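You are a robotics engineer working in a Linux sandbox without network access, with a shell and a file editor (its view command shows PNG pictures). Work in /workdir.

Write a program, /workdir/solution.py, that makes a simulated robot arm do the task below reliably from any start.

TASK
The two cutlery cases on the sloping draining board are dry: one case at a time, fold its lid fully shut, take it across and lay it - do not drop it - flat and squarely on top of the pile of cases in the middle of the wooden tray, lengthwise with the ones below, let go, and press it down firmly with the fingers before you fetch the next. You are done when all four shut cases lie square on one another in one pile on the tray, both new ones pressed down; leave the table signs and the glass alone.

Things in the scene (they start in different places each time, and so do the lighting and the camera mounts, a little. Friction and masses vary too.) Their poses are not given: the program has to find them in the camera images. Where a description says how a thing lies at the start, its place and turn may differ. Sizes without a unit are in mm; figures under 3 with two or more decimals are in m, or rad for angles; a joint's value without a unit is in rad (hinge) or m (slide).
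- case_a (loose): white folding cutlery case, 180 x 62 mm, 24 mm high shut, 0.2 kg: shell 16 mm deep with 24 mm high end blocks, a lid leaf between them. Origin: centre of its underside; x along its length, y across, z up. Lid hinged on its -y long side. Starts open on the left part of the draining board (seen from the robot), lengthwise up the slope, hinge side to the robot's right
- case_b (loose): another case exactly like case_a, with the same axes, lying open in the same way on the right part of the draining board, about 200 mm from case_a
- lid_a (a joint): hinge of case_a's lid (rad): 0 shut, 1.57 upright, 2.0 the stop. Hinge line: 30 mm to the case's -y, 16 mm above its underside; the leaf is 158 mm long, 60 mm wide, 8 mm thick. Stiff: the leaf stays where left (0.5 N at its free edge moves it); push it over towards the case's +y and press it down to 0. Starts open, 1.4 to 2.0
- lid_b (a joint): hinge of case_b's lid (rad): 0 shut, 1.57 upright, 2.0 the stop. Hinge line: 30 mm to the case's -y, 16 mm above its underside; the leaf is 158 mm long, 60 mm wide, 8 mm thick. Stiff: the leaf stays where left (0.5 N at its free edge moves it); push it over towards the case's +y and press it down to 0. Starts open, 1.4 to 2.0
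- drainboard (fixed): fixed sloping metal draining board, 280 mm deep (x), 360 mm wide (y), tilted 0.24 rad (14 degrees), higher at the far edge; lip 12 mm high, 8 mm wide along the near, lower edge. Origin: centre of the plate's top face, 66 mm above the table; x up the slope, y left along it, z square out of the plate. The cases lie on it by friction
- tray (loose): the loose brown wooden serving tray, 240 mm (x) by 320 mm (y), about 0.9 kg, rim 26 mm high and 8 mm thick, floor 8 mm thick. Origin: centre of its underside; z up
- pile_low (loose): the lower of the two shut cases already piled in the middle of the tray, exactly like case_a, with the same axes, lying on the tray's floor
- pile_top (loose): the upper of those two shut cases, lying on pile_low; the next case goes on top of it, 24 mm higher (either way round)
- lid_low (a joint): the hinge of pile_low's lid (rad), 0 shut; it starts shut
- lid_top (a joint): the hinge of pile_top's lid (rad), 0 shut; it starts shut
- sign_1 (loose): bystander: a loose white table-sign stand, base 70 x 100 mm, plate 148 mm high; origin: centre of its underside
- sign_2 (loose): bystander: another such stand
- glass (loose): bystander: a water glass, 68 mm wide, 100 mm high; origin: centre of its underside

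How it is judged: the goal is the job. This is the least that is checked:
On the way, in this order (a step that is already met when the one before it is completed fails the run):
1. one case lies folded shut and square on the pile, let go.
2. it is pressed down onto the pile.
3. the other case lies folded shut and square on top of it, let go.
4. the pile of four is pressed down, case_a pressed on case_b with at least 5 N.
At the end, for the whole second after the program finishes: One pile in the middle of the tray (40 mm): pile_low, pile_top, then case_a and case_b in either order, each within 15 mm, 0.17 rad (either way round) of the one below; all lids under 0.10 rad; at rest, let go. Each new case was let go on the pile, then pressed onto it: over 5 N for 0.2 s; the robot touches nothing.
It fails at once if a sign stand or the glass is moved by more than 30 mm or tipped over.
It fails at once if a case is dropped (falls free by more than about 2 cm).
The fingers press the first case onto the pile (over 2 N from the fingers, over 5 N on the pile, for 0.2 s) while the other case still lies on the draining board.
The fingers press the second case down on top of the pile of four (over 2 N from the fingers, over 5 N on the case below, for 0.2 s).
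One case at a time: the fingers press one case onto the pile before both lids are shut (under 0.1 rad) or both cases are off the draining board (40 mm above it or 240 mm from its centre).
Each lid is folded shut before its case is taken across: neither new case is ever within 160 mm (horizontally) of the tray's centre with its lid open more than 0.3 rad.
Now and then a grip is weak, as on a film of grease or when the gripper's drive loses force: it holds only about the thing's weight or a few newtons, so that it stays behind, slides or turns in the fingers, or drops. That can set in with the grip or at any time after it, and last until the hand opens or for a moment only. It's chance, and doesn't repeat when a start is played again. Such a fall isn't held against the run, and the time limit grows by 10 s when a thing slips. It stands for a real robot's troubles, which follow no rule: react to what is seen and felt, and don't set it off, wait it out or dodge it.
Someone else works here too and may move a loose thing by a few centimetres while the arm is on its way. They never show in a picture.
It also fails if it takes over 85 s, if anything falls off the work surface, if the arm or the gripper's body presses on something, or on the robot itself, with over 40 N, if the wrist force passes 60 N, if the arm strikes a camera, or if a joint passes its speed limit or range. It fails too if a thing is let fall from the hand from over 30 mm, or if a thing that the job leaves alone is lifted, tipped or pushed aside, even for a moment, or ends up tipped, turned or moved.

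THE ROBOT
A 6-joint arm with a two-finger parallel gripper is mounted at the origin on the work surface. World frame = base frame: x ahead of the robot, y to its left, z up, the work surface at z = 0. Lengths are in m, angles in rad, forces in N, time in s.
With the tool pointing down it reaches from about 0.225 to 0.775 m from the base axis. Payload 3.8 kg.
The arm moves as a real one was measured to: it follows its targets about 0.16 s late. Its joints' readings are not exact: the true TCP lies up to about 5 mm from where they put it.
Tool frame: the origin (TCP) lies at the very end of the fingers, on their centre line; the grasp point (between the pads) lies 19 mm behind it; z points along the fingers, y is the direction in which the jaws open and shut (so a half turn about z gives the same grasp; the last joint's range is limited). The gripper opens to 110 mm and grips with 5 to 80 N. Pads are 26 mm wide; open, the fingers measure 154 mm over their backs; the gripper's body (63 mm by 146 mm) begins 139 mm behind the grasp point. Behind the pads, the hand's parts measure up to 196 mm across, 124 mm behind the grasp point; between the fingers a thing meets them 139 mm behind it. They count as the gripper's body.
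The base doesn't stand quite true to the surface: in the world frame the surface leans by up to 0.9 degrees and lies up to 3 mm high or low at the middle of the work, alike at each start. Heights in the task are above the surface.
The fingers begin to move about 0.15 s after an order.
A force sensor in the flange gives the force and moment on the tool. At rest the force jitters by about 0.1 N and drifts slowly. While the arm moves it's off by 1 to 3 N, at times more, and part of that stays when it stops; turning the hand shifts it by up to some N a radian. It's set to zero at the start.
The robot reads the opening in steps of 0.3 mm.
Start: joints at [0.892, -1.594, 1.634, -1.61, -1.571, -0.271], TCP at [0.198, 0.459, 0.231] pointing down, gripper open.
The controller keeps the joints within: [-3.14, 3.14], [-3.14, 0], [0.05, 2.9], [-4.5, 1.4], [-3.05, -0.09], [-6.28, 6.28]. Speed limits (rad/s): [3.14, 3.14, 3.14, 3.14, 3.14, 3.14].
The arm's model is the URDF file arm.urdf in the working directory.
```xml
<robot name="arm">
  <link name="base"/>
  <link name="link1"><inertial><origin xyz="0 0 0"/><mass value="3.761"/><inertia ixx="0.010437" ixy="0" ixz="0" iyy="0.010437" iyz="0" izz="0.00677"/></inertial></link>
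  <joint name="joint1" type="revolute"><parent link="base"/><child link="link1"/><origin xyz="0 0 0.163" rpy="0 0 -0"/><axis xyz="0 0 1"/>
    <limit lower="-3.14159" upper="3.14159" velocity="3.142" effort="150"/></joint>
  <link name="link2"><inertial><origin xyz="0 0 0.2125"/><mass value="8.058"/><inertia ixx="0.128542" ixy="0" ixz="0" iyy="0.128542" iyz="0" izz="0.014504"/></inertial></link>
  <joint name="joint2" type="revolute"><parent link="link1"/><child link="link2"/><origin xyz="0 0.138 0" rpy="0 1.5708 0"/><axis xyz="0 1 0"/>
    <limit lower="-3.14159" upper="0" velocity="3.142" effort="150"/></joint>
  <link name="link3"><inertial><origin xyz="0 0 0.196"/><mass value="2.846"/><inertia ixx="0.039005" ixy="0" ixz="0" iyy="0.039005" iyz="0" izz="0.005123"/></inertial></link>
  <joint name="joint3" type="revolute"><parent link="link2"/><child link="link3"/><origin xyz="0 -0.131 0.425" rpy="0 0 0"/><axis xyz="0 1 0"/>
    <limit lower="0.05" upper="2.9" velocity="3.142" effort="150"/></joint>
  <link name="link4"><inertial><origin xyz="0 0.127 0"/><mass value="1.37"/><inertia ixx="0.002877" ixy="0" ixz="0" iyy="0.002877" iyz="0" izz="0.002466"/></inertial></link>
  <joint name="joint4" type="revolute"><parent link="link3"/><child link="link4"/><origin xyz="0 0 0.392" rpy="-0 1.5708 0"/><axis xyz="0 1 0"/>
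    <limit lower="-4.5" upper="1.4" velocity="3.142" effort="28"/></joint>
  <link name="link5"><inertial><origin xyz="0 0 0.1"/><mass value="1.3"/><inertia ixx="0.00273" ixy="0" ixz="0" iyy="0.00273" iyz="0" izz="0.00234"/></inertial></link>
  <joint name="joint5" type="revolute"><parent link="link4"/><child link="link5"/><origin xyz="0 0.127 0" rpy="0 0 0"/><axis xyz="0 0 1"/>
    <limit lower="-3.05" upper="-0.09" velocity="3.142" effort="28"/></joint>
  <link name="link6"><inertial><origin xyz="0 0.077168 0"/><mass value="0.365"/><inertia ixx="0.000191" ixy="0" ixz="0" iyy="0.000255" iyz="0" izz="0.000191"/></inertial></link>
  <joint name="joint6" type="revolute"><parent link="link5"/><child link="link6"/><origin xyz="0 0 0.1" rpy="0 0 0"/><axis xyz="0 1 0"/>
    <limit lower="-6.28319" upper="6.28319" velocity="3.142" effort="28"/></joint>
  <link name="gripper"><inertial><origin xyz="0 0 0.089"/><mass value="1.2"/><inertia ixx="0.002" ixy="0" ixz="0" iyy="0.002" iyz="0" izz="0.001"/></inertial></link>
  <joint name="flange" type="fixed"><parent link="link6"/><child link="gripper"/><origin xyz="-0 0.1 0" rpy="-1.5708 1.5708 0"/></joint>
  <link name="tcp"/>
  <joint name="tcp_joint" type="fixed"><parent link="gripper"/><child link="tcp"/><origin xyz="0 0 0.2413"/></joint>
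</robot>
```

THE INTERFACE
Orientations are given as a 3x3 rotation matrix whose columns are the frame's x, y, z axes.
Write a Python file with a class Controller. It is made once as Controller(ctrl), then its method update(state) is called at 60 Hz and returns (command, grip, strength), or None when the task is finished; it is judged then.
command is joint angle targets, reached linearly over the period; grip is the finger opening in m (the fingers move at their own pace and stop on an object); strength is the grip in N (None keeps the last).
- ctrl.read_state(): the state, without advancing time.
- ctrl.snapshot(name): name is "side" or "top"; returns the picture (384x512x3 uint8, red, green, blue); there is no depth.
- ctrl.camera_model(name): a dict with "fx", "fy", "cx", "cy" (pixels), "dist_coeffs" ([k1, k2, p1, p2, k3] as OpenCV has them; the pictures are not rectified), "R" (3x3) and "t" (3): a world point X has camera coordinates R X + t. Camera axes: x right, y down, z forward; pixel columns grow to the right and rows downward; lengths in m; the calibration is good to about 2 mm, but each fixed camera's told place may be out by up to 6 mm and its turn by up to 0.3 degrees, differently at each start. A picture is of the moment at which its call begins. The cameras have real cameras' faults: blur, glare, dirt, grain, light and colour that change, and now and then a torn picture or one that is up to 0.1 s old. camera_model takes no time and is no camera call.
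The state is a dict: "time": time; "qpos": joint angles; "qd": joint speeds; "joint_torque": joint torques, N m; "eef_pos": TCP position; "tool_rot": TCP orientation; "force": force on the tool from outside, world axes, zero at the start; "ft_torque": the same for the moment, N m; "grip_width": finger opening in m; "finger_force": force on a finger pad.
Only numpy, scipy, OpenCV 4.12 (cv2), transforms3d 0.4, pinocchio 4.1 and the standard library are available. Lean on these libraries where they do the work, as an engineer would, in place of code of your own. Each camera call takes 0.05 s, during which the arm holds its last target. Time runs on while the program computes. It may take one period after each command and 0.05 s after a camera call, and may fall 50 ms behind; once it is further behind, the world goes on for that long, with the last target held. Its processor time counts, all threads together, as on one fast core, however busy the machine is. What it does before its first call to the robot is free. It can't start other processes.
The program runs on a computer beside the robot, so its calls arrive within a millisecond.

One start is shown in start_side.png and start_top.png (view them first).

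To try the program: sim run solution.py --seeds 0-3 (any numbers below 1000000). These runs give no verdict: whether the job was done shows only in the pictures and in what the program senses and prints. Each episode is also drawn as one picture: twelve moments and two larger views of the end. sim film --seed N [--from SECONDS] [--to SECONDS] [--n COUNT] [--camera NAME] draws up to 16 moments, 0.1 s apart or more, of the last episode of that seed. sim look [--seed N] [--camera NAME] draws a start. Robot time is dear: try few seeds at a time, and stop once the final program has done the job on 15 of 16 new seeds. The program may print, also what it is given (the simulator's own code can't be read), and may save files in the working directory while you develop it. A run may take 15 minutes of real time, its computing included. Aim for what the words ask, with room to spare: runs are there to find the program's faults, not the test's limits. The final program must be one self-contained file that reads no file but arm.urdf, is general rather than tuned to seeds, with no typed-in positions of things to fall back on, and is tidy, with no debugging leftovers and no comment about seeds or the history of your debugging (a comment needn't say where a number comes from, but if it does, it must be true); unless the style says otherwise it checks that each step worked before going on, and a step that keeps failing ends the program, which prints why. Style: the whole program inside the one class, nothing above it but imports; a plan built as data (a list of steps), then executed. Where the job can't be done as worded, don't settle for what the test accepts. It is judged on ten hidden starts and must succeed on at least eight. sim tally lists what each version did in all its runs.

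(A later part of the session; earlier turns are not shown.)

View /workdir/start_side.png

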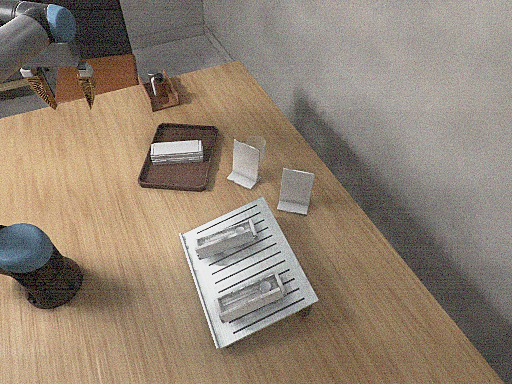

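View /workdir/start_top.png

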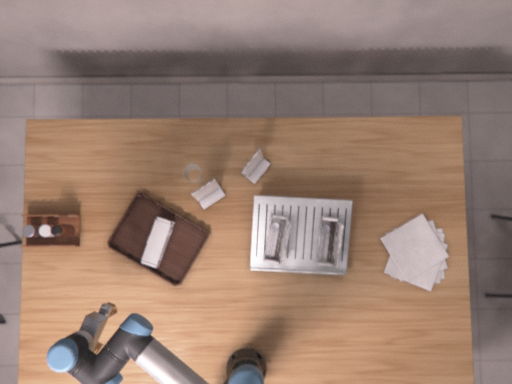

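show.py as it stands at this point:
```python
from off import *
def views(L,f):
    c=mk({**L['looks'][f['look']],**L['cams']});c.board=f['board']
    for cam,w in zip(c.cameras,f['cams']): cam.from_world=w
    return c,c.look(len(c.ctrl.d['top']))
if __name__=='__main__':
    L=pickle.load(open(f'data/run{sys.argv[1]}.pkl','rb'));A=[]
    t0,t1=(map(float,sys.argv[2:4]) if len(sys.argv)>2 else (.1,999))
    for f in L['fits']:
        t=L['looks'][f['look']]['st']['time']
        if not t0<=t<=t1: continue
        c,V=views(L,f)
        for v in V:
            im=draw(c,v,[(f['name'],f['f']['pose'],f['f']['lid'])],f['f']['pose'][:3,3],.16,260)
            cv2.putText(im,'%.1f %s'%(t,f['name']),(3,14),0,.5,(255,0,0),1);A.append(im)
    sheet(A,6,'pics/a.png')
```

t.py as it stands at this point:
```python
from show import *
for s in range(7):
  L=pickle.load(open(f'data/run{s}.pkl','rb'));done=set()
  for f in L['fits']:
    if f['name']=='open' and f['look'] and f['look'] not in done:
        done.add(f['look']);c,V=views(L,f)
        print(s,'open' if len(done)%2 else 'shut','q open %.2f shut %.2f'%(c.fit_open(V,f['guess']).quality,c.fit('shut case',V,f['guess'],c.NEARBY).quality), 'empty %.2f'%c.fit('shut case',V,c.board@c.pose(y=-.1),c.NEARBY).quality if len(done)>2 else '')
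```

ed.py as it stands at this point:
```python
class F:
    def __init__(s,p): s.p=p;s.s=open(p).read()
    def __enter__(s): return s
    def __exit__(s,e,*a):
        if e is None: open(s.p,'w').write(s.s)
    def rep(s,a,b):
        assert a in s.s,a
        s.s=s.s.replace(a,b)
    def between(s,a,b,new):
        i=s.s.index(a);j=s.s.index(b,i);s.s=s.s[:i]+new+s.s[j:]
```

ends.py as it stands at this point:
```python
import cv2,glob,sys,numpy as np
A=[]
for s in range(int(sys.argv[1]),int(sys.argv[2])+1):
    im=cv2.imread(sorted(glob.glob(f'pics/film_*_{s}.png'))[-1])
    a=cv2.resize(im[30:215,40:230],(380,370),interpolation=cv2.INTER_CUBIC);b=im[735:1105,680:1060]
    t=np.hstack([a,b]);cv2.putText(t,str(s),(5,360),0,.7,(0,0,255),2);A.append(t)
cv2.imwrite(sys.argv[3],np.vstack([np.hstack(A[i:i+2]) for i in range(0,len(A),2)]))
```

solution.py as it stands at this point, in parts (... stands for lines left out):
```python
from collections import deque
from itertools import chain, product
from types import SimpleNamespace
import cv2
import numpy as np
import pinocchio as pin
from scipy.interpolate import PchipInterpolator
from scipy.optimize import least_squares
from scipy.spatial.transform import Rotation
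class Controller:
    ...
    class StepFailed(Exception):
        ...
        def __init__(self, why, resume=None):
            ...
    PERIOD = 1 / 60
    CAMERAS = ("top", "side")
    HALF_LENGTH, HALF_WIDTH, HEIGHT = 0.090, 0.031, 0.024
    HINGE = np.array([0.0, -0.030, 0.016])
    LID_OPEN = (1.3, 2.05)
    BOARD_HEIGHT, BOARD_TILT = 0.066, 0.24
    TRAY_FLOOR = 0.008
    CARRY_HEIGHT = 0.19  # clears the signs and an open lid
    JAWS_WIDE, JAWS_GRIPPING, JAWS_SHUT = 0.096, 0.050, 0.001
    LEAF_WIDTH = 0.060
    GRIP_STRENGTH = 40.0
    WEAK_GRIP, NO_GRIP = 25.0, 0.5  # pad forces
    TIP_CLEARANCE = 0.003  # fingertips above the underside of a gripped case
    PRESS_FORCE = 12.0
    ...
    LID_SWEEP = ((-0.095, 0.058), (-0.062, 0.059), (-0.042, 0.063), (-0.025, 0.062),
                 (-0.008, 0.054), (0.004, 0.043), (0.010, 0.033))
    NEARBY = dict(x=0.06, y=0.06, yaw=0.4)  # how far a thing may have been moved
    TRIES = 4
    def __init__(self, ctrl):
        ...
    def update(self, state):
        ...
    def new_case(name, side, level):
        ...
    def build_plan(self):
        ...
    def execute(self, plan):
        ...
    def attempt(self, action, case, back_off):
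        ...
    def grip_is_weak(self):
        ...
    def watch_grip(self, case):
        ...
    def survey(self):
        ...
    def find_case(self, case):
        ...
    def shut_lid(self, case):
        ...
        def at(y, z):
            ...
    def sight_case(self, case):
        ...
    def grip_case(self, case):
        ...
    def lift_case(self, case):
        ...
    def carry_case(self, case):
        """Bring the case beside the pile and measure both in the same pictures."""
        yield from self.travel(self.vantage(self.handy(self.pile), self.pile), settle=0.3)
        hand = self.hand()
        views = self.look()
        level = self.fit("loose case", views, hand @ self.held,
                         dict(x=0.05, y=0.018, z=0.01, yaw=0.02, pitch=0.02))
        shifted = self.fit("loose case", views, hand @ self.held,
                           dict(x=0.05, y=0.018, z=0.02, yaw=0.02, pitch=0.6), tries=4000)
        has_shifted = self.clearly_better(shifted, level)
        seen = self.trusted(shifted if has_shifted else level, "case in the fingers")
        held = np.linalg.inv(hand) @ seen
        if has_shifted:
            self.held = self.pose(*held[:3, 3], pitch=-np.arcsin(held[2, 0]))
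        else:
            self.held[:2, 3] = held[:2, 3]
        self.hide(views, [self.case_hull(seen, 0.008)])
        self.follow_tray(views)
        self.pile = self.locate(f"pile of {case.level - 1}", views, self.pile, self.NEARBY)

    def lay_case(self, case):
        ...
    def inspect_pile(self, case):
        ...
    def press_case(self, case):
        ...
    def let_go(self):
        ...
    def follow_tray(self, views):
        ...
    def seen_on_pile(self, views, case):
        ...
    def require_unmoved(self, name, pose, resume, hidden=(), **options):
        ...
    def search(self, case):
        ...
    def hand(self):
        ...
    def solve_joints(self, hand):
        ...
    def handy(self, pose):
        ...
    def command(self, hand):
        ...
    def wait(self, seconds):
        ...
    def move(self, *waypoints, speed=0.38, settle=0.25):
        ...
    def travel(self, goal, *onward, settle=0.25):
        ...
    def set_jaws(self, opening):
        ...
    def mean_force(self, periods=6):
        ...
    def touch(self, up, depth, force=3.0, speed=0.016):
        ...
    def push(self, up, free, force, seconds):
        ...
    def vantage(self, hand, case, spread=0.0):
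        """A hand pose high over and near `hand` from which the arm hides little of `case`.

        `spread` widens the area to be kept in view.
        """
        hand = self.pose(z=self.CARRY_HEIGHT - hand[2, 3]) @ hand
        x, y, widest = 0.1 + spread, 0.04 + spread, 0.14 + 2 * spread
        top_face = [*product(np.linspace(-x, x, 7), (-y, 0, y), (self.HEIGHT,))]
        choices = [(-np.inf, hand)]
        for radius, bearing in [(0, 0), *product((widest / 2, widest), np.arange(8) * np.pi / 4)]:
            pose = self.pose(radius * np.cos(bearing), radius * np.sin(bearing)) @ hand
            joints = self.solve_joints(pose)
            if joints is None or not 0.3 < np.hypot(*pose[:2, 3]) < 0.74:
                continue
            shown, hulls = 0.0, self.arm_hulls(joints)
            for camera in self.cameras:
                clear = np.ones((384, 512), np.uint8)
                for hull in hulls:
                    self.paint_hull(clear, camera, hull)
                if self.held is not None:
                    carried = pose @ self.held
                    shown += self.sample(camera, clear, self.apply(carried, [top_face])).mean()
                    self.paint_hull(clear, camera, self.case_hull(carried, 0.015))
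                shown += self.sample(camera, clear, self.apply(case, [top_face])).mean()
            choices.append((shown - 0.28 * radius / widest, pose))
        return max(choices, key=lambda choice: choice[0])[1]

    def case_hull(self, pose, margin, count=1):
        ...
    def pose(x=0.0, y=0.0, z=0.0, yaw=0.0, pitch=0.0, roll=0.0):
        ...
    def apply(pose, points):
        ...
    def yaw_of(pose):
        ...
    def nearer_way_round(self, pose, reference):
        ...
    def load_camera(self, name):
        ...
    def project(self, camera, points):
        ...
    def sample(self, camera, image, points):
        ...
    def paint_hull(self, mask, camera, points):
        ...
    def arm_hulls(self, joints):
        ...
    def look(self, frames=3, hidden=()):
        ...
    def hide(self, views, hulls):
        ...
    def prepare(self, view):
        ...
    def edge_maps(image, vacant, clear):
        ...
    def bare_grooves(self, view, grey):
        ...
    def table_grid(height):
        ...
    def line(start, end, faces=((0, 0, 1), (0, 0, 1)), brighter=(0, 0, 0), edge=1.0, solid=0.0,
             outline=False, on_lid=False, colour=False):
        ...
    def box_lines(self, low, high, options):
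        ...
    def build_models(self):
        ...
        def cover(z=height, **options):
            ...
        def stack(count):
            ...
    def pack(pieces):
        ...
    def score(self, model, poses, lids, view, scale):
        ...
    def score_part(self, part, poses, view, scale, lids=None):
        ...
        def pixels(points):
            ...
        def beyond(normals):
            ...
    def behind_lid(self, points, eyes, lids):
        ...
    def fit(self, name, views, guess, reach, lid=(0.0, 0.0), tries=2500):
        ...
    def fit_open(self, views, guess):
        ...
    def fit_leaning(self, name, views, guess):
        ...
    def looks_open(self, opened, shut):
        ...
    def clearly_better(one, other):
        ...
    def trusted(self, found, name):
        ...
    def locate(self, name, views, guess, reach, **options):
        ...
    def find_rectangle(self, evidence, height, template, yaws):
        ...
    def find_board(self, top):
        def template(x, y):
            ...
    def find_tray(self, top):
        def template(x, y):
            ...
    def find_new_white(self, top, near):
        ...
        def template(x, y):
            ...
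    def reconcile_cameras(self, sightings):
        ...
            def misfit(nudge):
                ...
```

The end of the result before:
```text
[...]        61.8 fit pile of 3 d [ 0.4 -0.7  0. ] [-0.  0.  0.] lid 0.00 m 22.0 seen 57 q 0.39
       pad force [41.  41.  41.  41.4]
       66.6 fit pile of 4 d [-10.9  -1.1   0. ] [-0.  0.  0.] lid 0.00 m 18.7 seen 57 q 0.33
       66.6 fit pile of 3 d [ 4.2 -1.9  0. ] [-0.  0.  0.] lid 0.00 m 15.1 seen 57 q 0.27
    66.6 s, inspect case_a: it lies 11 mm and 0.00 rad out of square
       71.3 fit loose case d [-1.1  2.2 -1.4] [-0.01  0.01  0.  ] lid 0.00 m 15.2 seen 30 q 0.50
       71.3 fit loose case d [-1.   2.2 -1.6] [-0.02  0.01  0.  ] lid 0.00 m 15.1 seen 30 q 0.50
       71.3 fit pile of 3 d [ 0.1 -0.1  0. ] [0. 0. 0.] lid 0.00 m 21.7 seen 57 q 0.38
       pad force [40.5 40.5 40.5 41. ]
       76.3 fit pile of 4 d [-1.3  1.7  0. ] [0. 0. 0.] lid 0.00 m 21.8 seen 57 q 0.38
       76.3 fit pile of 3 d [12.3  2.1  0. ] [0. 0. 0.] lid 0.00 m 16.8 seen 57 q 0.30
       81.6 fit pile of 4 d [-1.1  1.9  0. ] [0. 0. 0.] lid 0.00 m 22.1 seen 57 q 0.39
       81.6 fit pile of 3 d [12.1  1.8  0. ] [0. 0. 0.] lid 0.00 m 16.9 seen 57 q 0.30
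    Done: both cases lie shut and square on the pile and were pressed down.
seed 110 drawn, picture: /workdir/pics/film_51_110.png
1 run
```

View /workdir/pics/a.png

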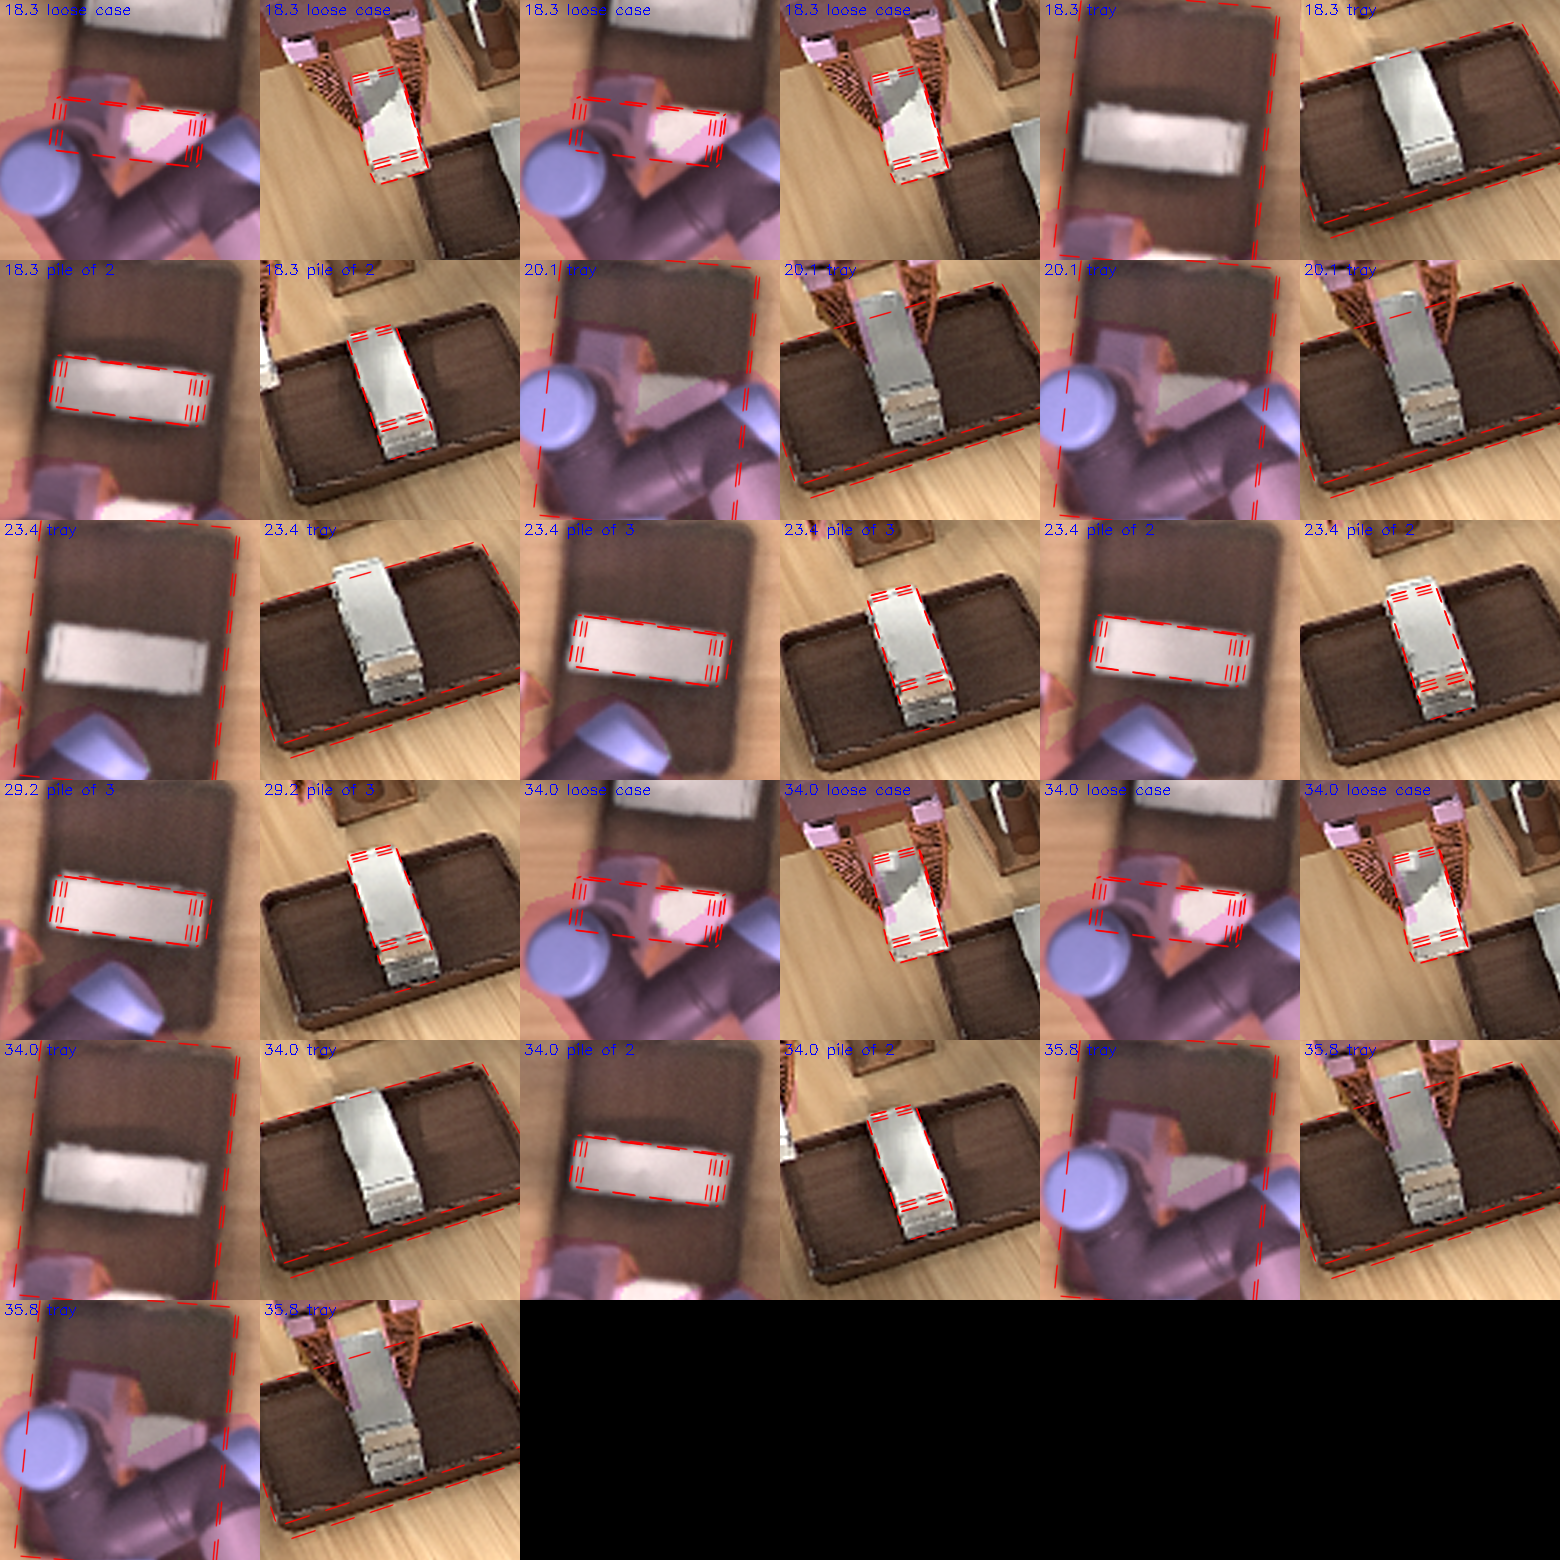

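```bash
cd /workdir; cat > t.py <<'E'
from show import *
R={}
for s in (7,8,9,10,11,12,20,21,23,24,25,110):
  L=pickle.load(open(f'data/run{s}.pkl','rb'));Fs=L['fits'];done=set()
  for i,f in enumerate(Fs):
    if f['name']=='loose case' and f['a'][0].get('yaw',1)<.04 and f['look'] not in done:
        done.add(f['look']);c,V=views(L,f)
        p=next((g for g in Fs[i:] if g['name'][0]=='p' and g['look']>f['look']),None)
        e=(p['f']['pose']-p['guess'])[:2,3];o=[]
        for z in(.01,.005,.003,.001):
            r=c.fit('loose case',V,f['guess'],dict(x=.05,y=.018,z=z,yaw=.02,pitch=.02))
            o.append(np.linalg.norm(e-(r.pose-f['f']['pose'])[:2,3])*1e3);R.setdefault(z,[]).append(o[-1])
        print(s,np.round(o,1))
print({z:(np.mean(v).round(1),np.max(v).round(1)) for z,v in R.items()})
E
python3 t.py
```

```text
7 [1.1 1.6 1.5 1.5]
7 [2.1 2.  2.2 2.3]
8 [2.8 2.8 2.3 2.2]
8 [1.8 2.2 1.9 1.8]
9 [3.  2.7 1.5 0.7]
9 [2.4 1.6 0.7 0.9]
10 [0.6 0.7 0.6 0.7]
10 [0.5 0.5 0.4 0.6]
11 [2.4 2.9 2.5 3.5]
11 [2.  2.3 2.3 4.3]
12 [0.8 0.6 0.6 2.8]
12 [0.4 1.1 1.2 1.2]
20 [1.2 2.  3.1 5.4]
20 [1.4 1.3 1.5 1.2]
21 [2.  2.3 2.2 4.4]
21 [2.9 2.1 2.6 4.1]
23 [2.2 2.1 2.3 3.2]
23 [1.4 1.5 1.4 2.4]
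24 [0.7 0.7 0.9 1.6]
24 [1.  0.9 1.1 1.9]
25 [1.5 1.3 1.3 1.2]
25 [1.3 1.4 1.3 0.5]
110 [11.2  4.1  2.   0.9]
110 [8.9 4.3 4.2 4.4]
110 [3.9 3.4 1.1 0.8]
110 [2.7 2.8 2.4 2.1]
{0.01: (np.float64(2.4), np.float64(11.2)), 0.005: (np.float64(2.0), np.float64(4.3)), 0.003: (np.float64(1.7), np.float64(4.2)), 0.001: (np.float64(2.2), np.float64(5.4))}
```

```bash
cd /workdir; python3 - <<'E'
from ed import F
with F('src/1plan.py') as f: f.rep('y=0.018, z=0.01,','y=0.018, z=0.004,')
with F('src/3motion.py') as f:
    f.rep('''                    shown += self.sample(camera, clear, self.apply(carried, [top_face])).mean()
''','''                    in_view = self.sample(camera, clear, self.apply(carried, [top_face]))
                    shown += np.sqrt(in_view.mean())  # favours some of it in each camera
''')
E
cat src/[0-9]*.py > solution.py; sim run solution.py --seeds 200-207 | grep -v drawn
```

```text
seed 200: ran (60.19 s, 3.17 s of it while the program computed)
  peaks (forces smoothed over 0.04 s; joint_speed as a share of its limit): {'wrist_N': 15.81, 'joint_speed': 0.7}
  printed:
    39.7 s: the grip on case_a is weak
    40.4 s, lift case_a: the grip went weak, so the case was put back
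    Done: both cases lie shut and square on the pile and were pressed down.
seed 201: ran (55.08 s, 2.99 s of it while the program computed)
  peaks (forces smoothed over 0.04 s; joint_speed as a share of its limit): {'wrist_N': 13.65, 'joint_speed': 0.54}
  printed:
    Done: both cases lie shut and square on the pile and were pressed down.
seed 202: ran (53.77 s, 3.07 s of it while the program computed)
  peaks (forces smoothed over 0.04 s; joint_speed as a share of its limit): {'wrist_N': 14.01, 'joint_speed': 0.61}
  printed:
    Done: both cases lie shut and square on the pile and were pressed down.
seed 203: ran (54.05 s, 2.3 s of it while the program computed)
  peaks (forces smoothed over 0.04 s; joint_speed as a share of its limit): {'wrist_N': 15.74, 'joint_speed': 0.69}
  printed:
    Done: both cases lie shut and square on the pile and were pressed down.
seed 204: ran (55.33 s, 3.1 s of it while the program computed)
  peaks (forces smoothed over 0.04 s; joint_speed as a share of its limit): {'wrist_N': 17.05, 'joint_speed': 0.55}
  printed:
    Done: both cases lie shut and square on the pile and were pressed down.
seed 205: ran (55.28 s, 2.58 s of it while the program computed)
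  peaks (forces smoothed over 0.04 s; joint_speed as a share of its limit): {'wrist_N': 18.77, 'joint_speed': 0.69}
  printed:
    Done: both cases lie shut and square on the pile and were pressed down.
seed 206: ran (53.66 s, 2.59 s of it while the program computed)
  peaks (forces smoothed over 0.04 s; joint_speed as a share of its limit): {'wrist_N': 15.55, 'joint_speed': 0.63}
  printed:
    Done: both cases lie shut and square on the pile and were pressed down.
seed 207: ran (53.15 s, 2.87 s of it while the program computed)
  peaks (forces smoothed over 0.04 s; joint_speed as a share of its limit): {'wrist_N': 15.68, 'joint_speed': 0.63}
  printed:
    Done: both cases lie shut and square on the pile and were pressed down.
8 run
```

```bash
cd /workdir; ls pics/film_*_215.png 2>/dev/null || sim run solution.py --seeds 208-215 | grep -v drawn; python3 ends.py 200 207 pics/a.png; python3 ends.py 208 215 pics/b.png; sim tally | tail -30
```

View /workdir/pics/a.png

View /workdir/pics/b.png

```text
seed 208: ran (58.7 s, 3.08 s of it while the program computed)
  peaks (forces smoothed over 0.04 s; joint_speed as a share of its limit): {'wrist_N': 13.34, 'joint_speed': 0.63}
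  printed:
    38.6 s: the grip on case_a is weak
    39.5 s, lift case_a: the grip went weak, so the case was put back
    Done: both cases lie shut and square on the pile and were pressed down.
seed 209: ran (53.52 s, 2.43 s of it while the program computed)
  peaks (forces smoothed over 0.04 s; joint_speed as a share of its limit): {'wrist_N': 15.96, 'joint_speed': 0.69}
  printed:
    Done: both cases lie shut and square on the pile and were pressed down.
seed 210: ran (54.48 s, 2.93 s of it while the program computed)
  peaks (forces smoothed over 0.04 s; joint_speed as a share of its limit): {'wrist_N': 12.82, 'joint_speed': 0.62}
  printed:
    Done: both cases lie shut and square on the pile and were pressed down.
seed 211: ran (55.08 s, 2.84 s of it while the program computed)
  peaks (forces smoothed over 0.04 s; joint_speed as a share of its limit): {'wrist_N': 17.4, 'joint_speed': 0.62}
  printed:
    Done: both cases lie shut and square on the pile and were pressed down.
seed 212: ran (60.34 s, 2.92 s of it while the program computed)
  peaks (forces smoothed over 0.04 s; joint_speed as a share of its limit): {'wrist_N': 16.22, 'joint_speed': 0.63}
  printed:
    39.7 s: the grip on case_a is weak
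    40.5 s, lift case_a: the grip went weak, so the case was put back
    Done: both cases lie shut and square on the pile and were pressed down.
seed 213: ran (62.34 s, 2.99 s of it while the program computed)
  peaks (forces smoothed over 0.04 s; joint_speed as a share of its limit): {'wrist_N': 11.12, 'joint_speed': 0.58}
  printed:
    16.2 s: the grip on case_b is weak
    41.3 s: the grip on case_a is weak
    42.0 s, lift case_a: the grip went weak, so the case was put back
    Done: both cases lie shut and square on the pile and were pressed down.
seed 214: ran (53.87 s, 2.93 s of it while the program computed)
  peaks (forces smoothed over 0.04 s; joint_speed as a share of its limit): {'wrist_N': 13.81, 'joint_speed': 0.62}
  printed:
    Done: both cases lie shut and square on the pile and were pressed down.
seed 215: ran (54.04 s, 2.71 s of it while the program computed)
  peaks (forces smoothed over 0.04 s; joint_speed as a share of its limit): {'wrist_N': 15.63, 'joint_speed': 0.58}
  printed:
    Done: both cases lie shut and square on the pile and were pressed down.
8 run
versions 1-2: 13 runs
version 3, dev.py: 6 runs, on seeds 1-6; peak wrist force 15 N, highest fall 0 mm, largest shift of a thing to be left alone 0 mm
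version 4, dev.py: 6 runs, on seeds 7-12; peak wrist force 22 N, highest fall 3 mm, largest shift of a thing to be left alone 0 mm
version 5, dev.py: 3 runs, on seeds 9-10,12; peak wrist force 13 N, highest fall 0 mm, largest shift of a thing to be left alone 0 mm
version 6, dev.py: 1 runs, on seeds 20; peak wrist force 12 N, highest fall 103 mm, largest shift of a thing to be left alone 0 mm
version 7, dev.py: 1 runs, on seeds 21; peak wrist force 12 N, highest fall 114 mm, largest shift of a thing to be left alone 0 mm
version 8, dev.py: 1 runs, on seeds 22; peak wrist force 25 N, highest fall 99 mm, largest shift of a thing to be left alone 0 mm
version 9, dev.py: 1 runs, on seeds 23; peak wrist force 13 N, highest fall 95 mm, largest shift of a thing to be left alone 0 mm
version 10, dev.py: 1 runs, on seeds 24; peak wrist force 13 N, highest fall 90 mm, largest shift of a thing to be left alone 0 mm
version 11, dev.py: 1 runs, on seeds 25; peak wrist force 13 N, highest fall 6 mm, largest shift of a thing to be left alone 0 mm
version 12, solution.py: 16 runs, on seeds 100-115; peak wrist force 14 N, highest fall 0 mm, largest shift of a thing to be left alone 0 mm
version 13, dev.py: 1 runs, on seeds 110; peak wrist force 13 N, highest fall 0 mm, largest shift of a thing to be left alone 0 mm
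version 14, solution.py as it stands: 16 runs, on seeds 200-215; peak wrist force 19 N, highest fall 0 mm, largest shift of a thing to be left alone 0 mm
```

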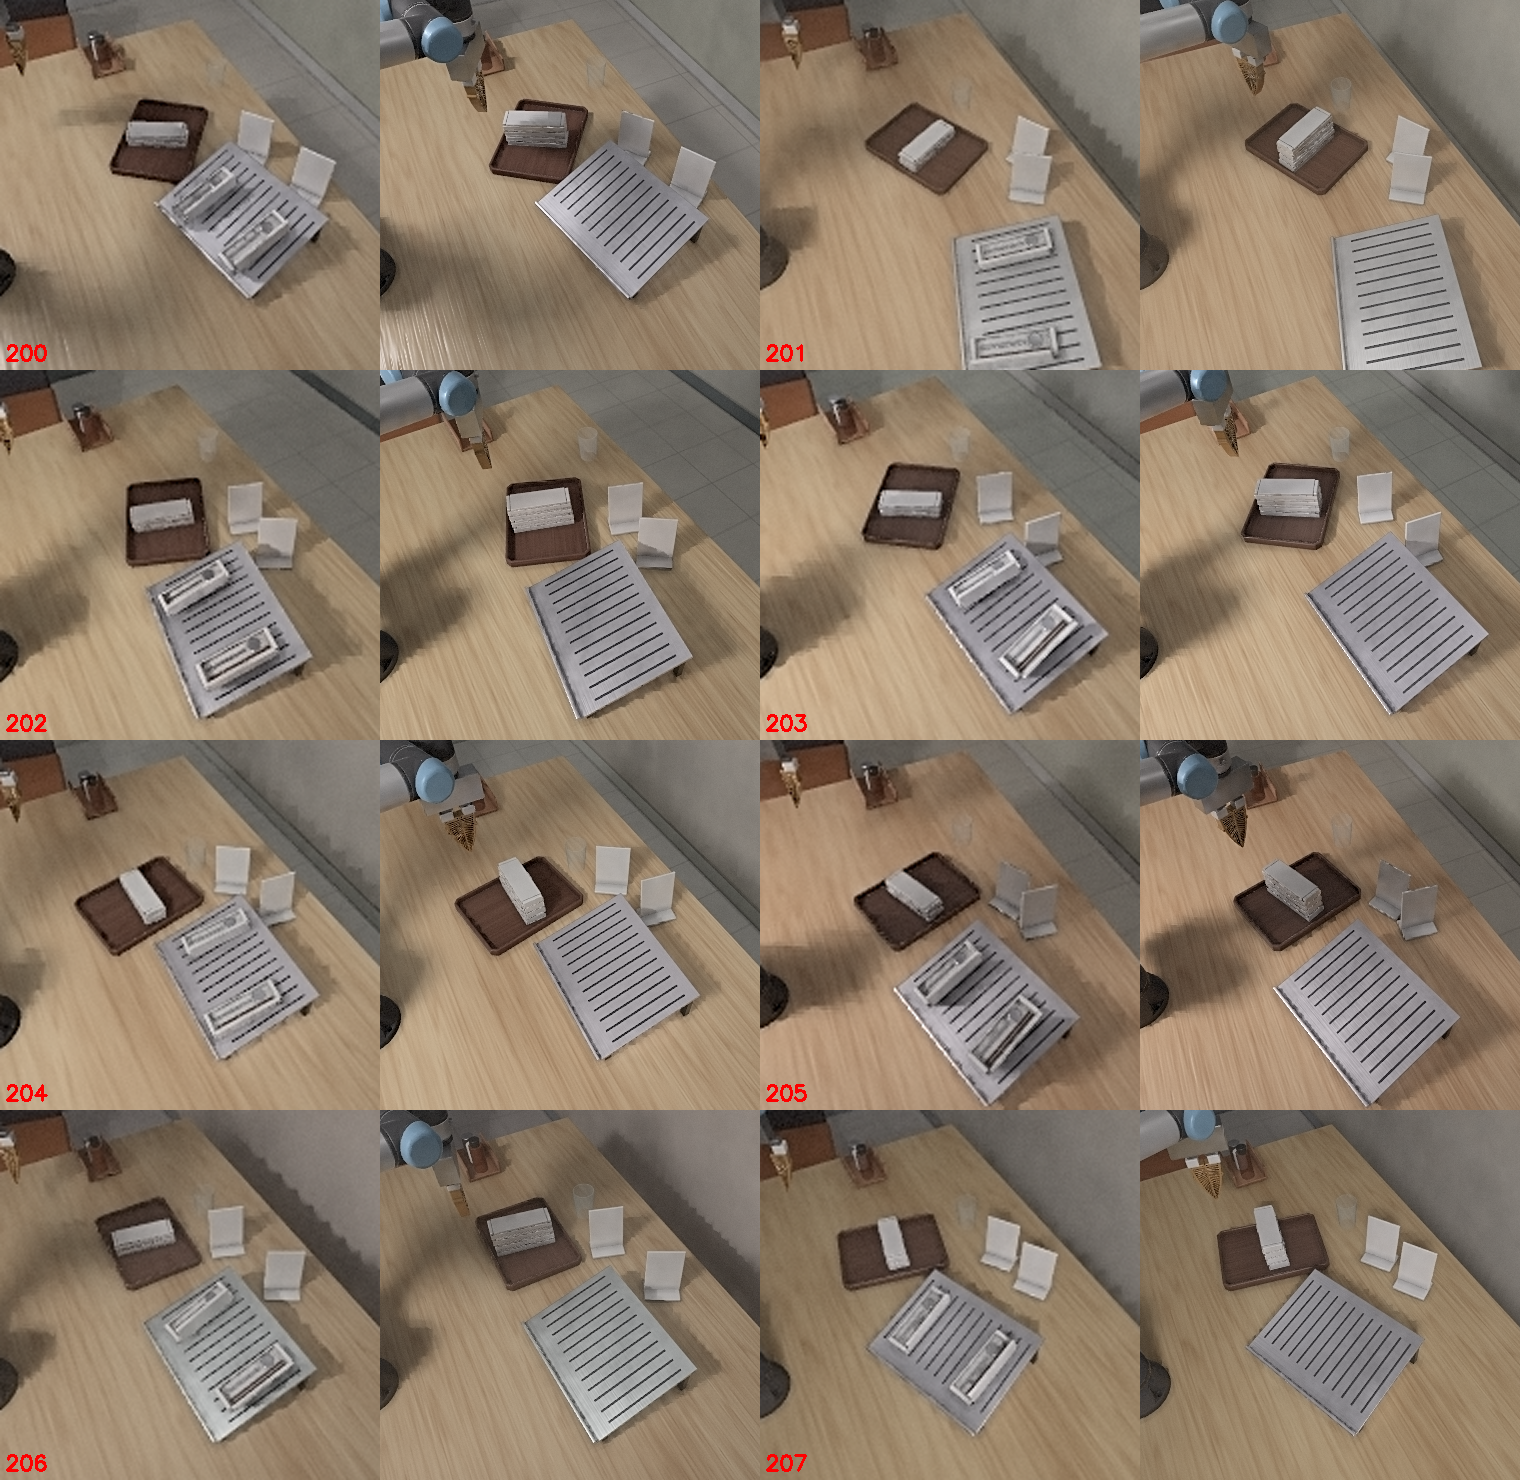

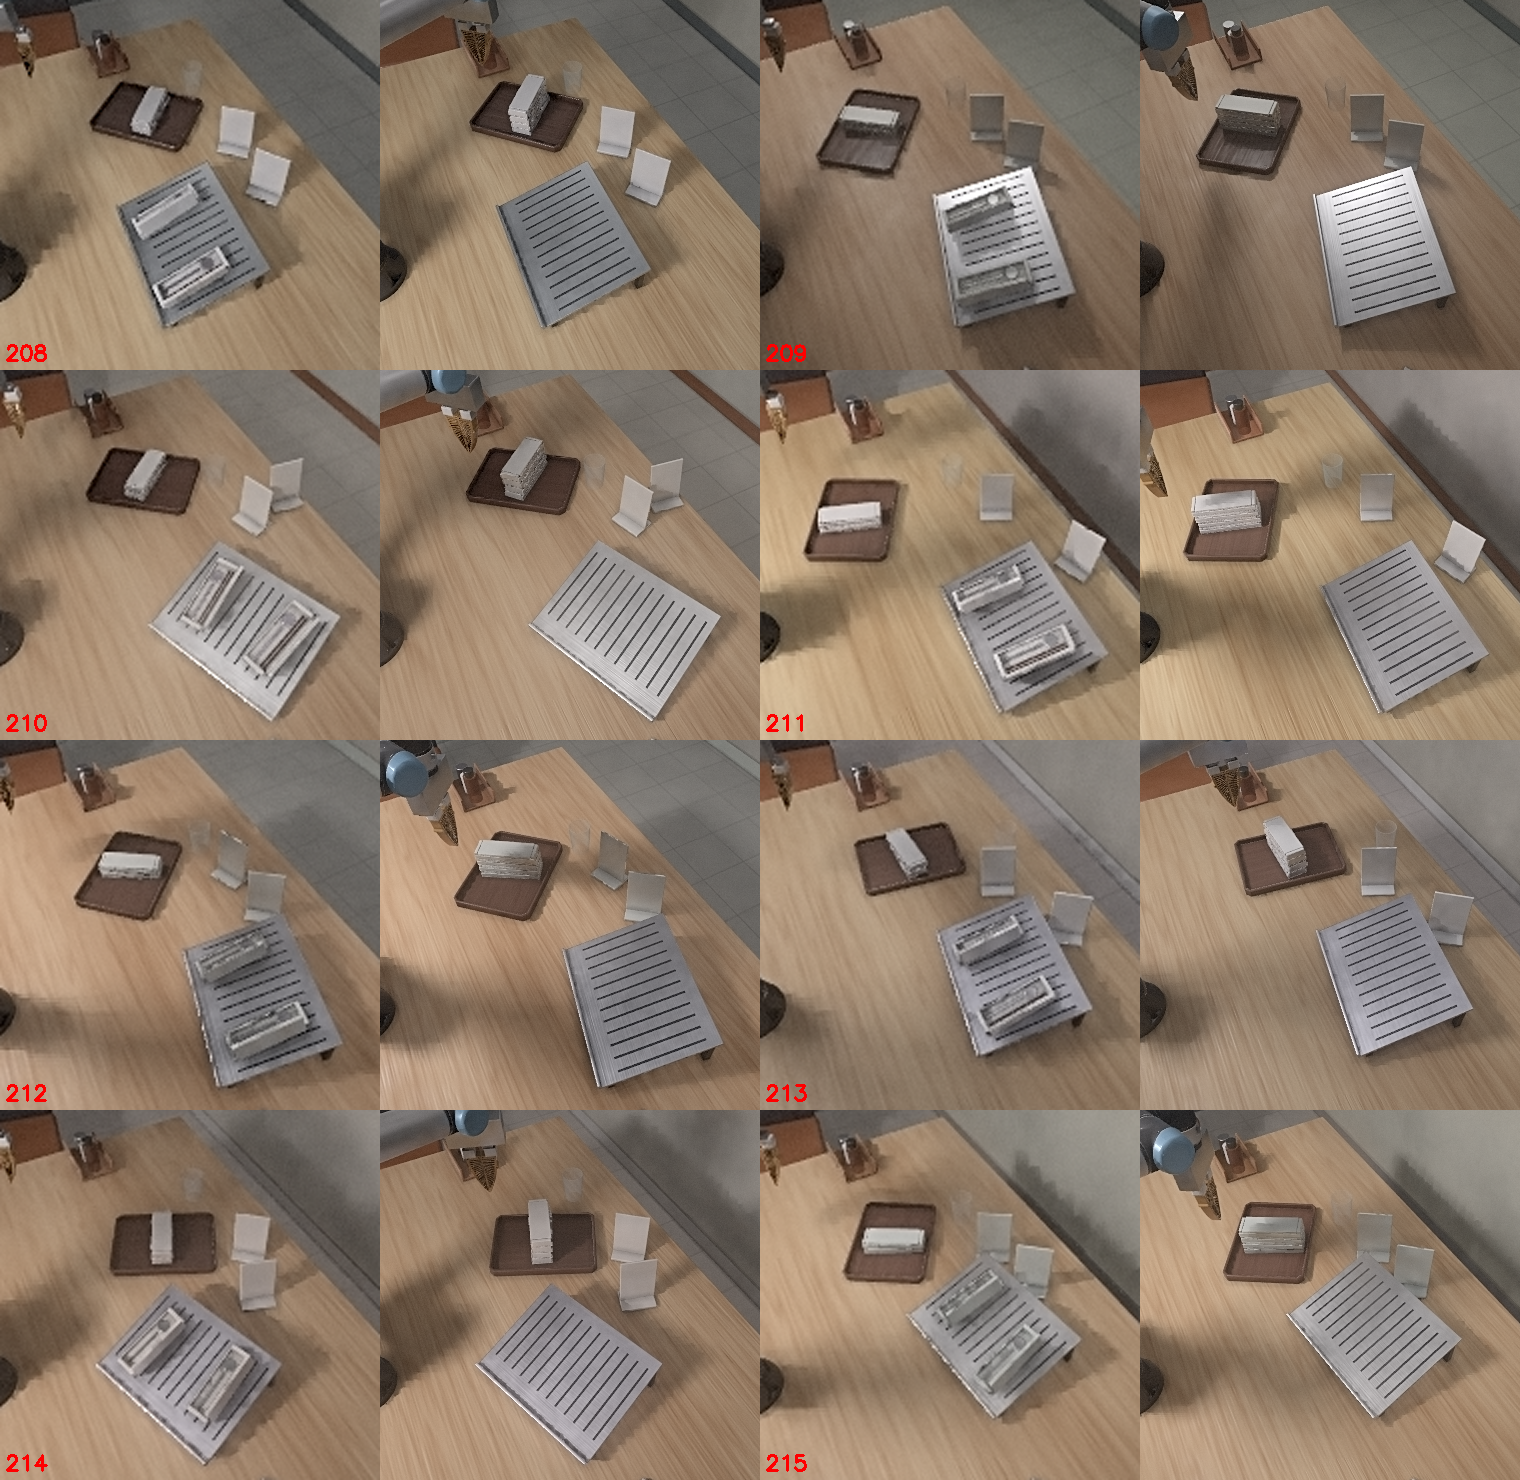

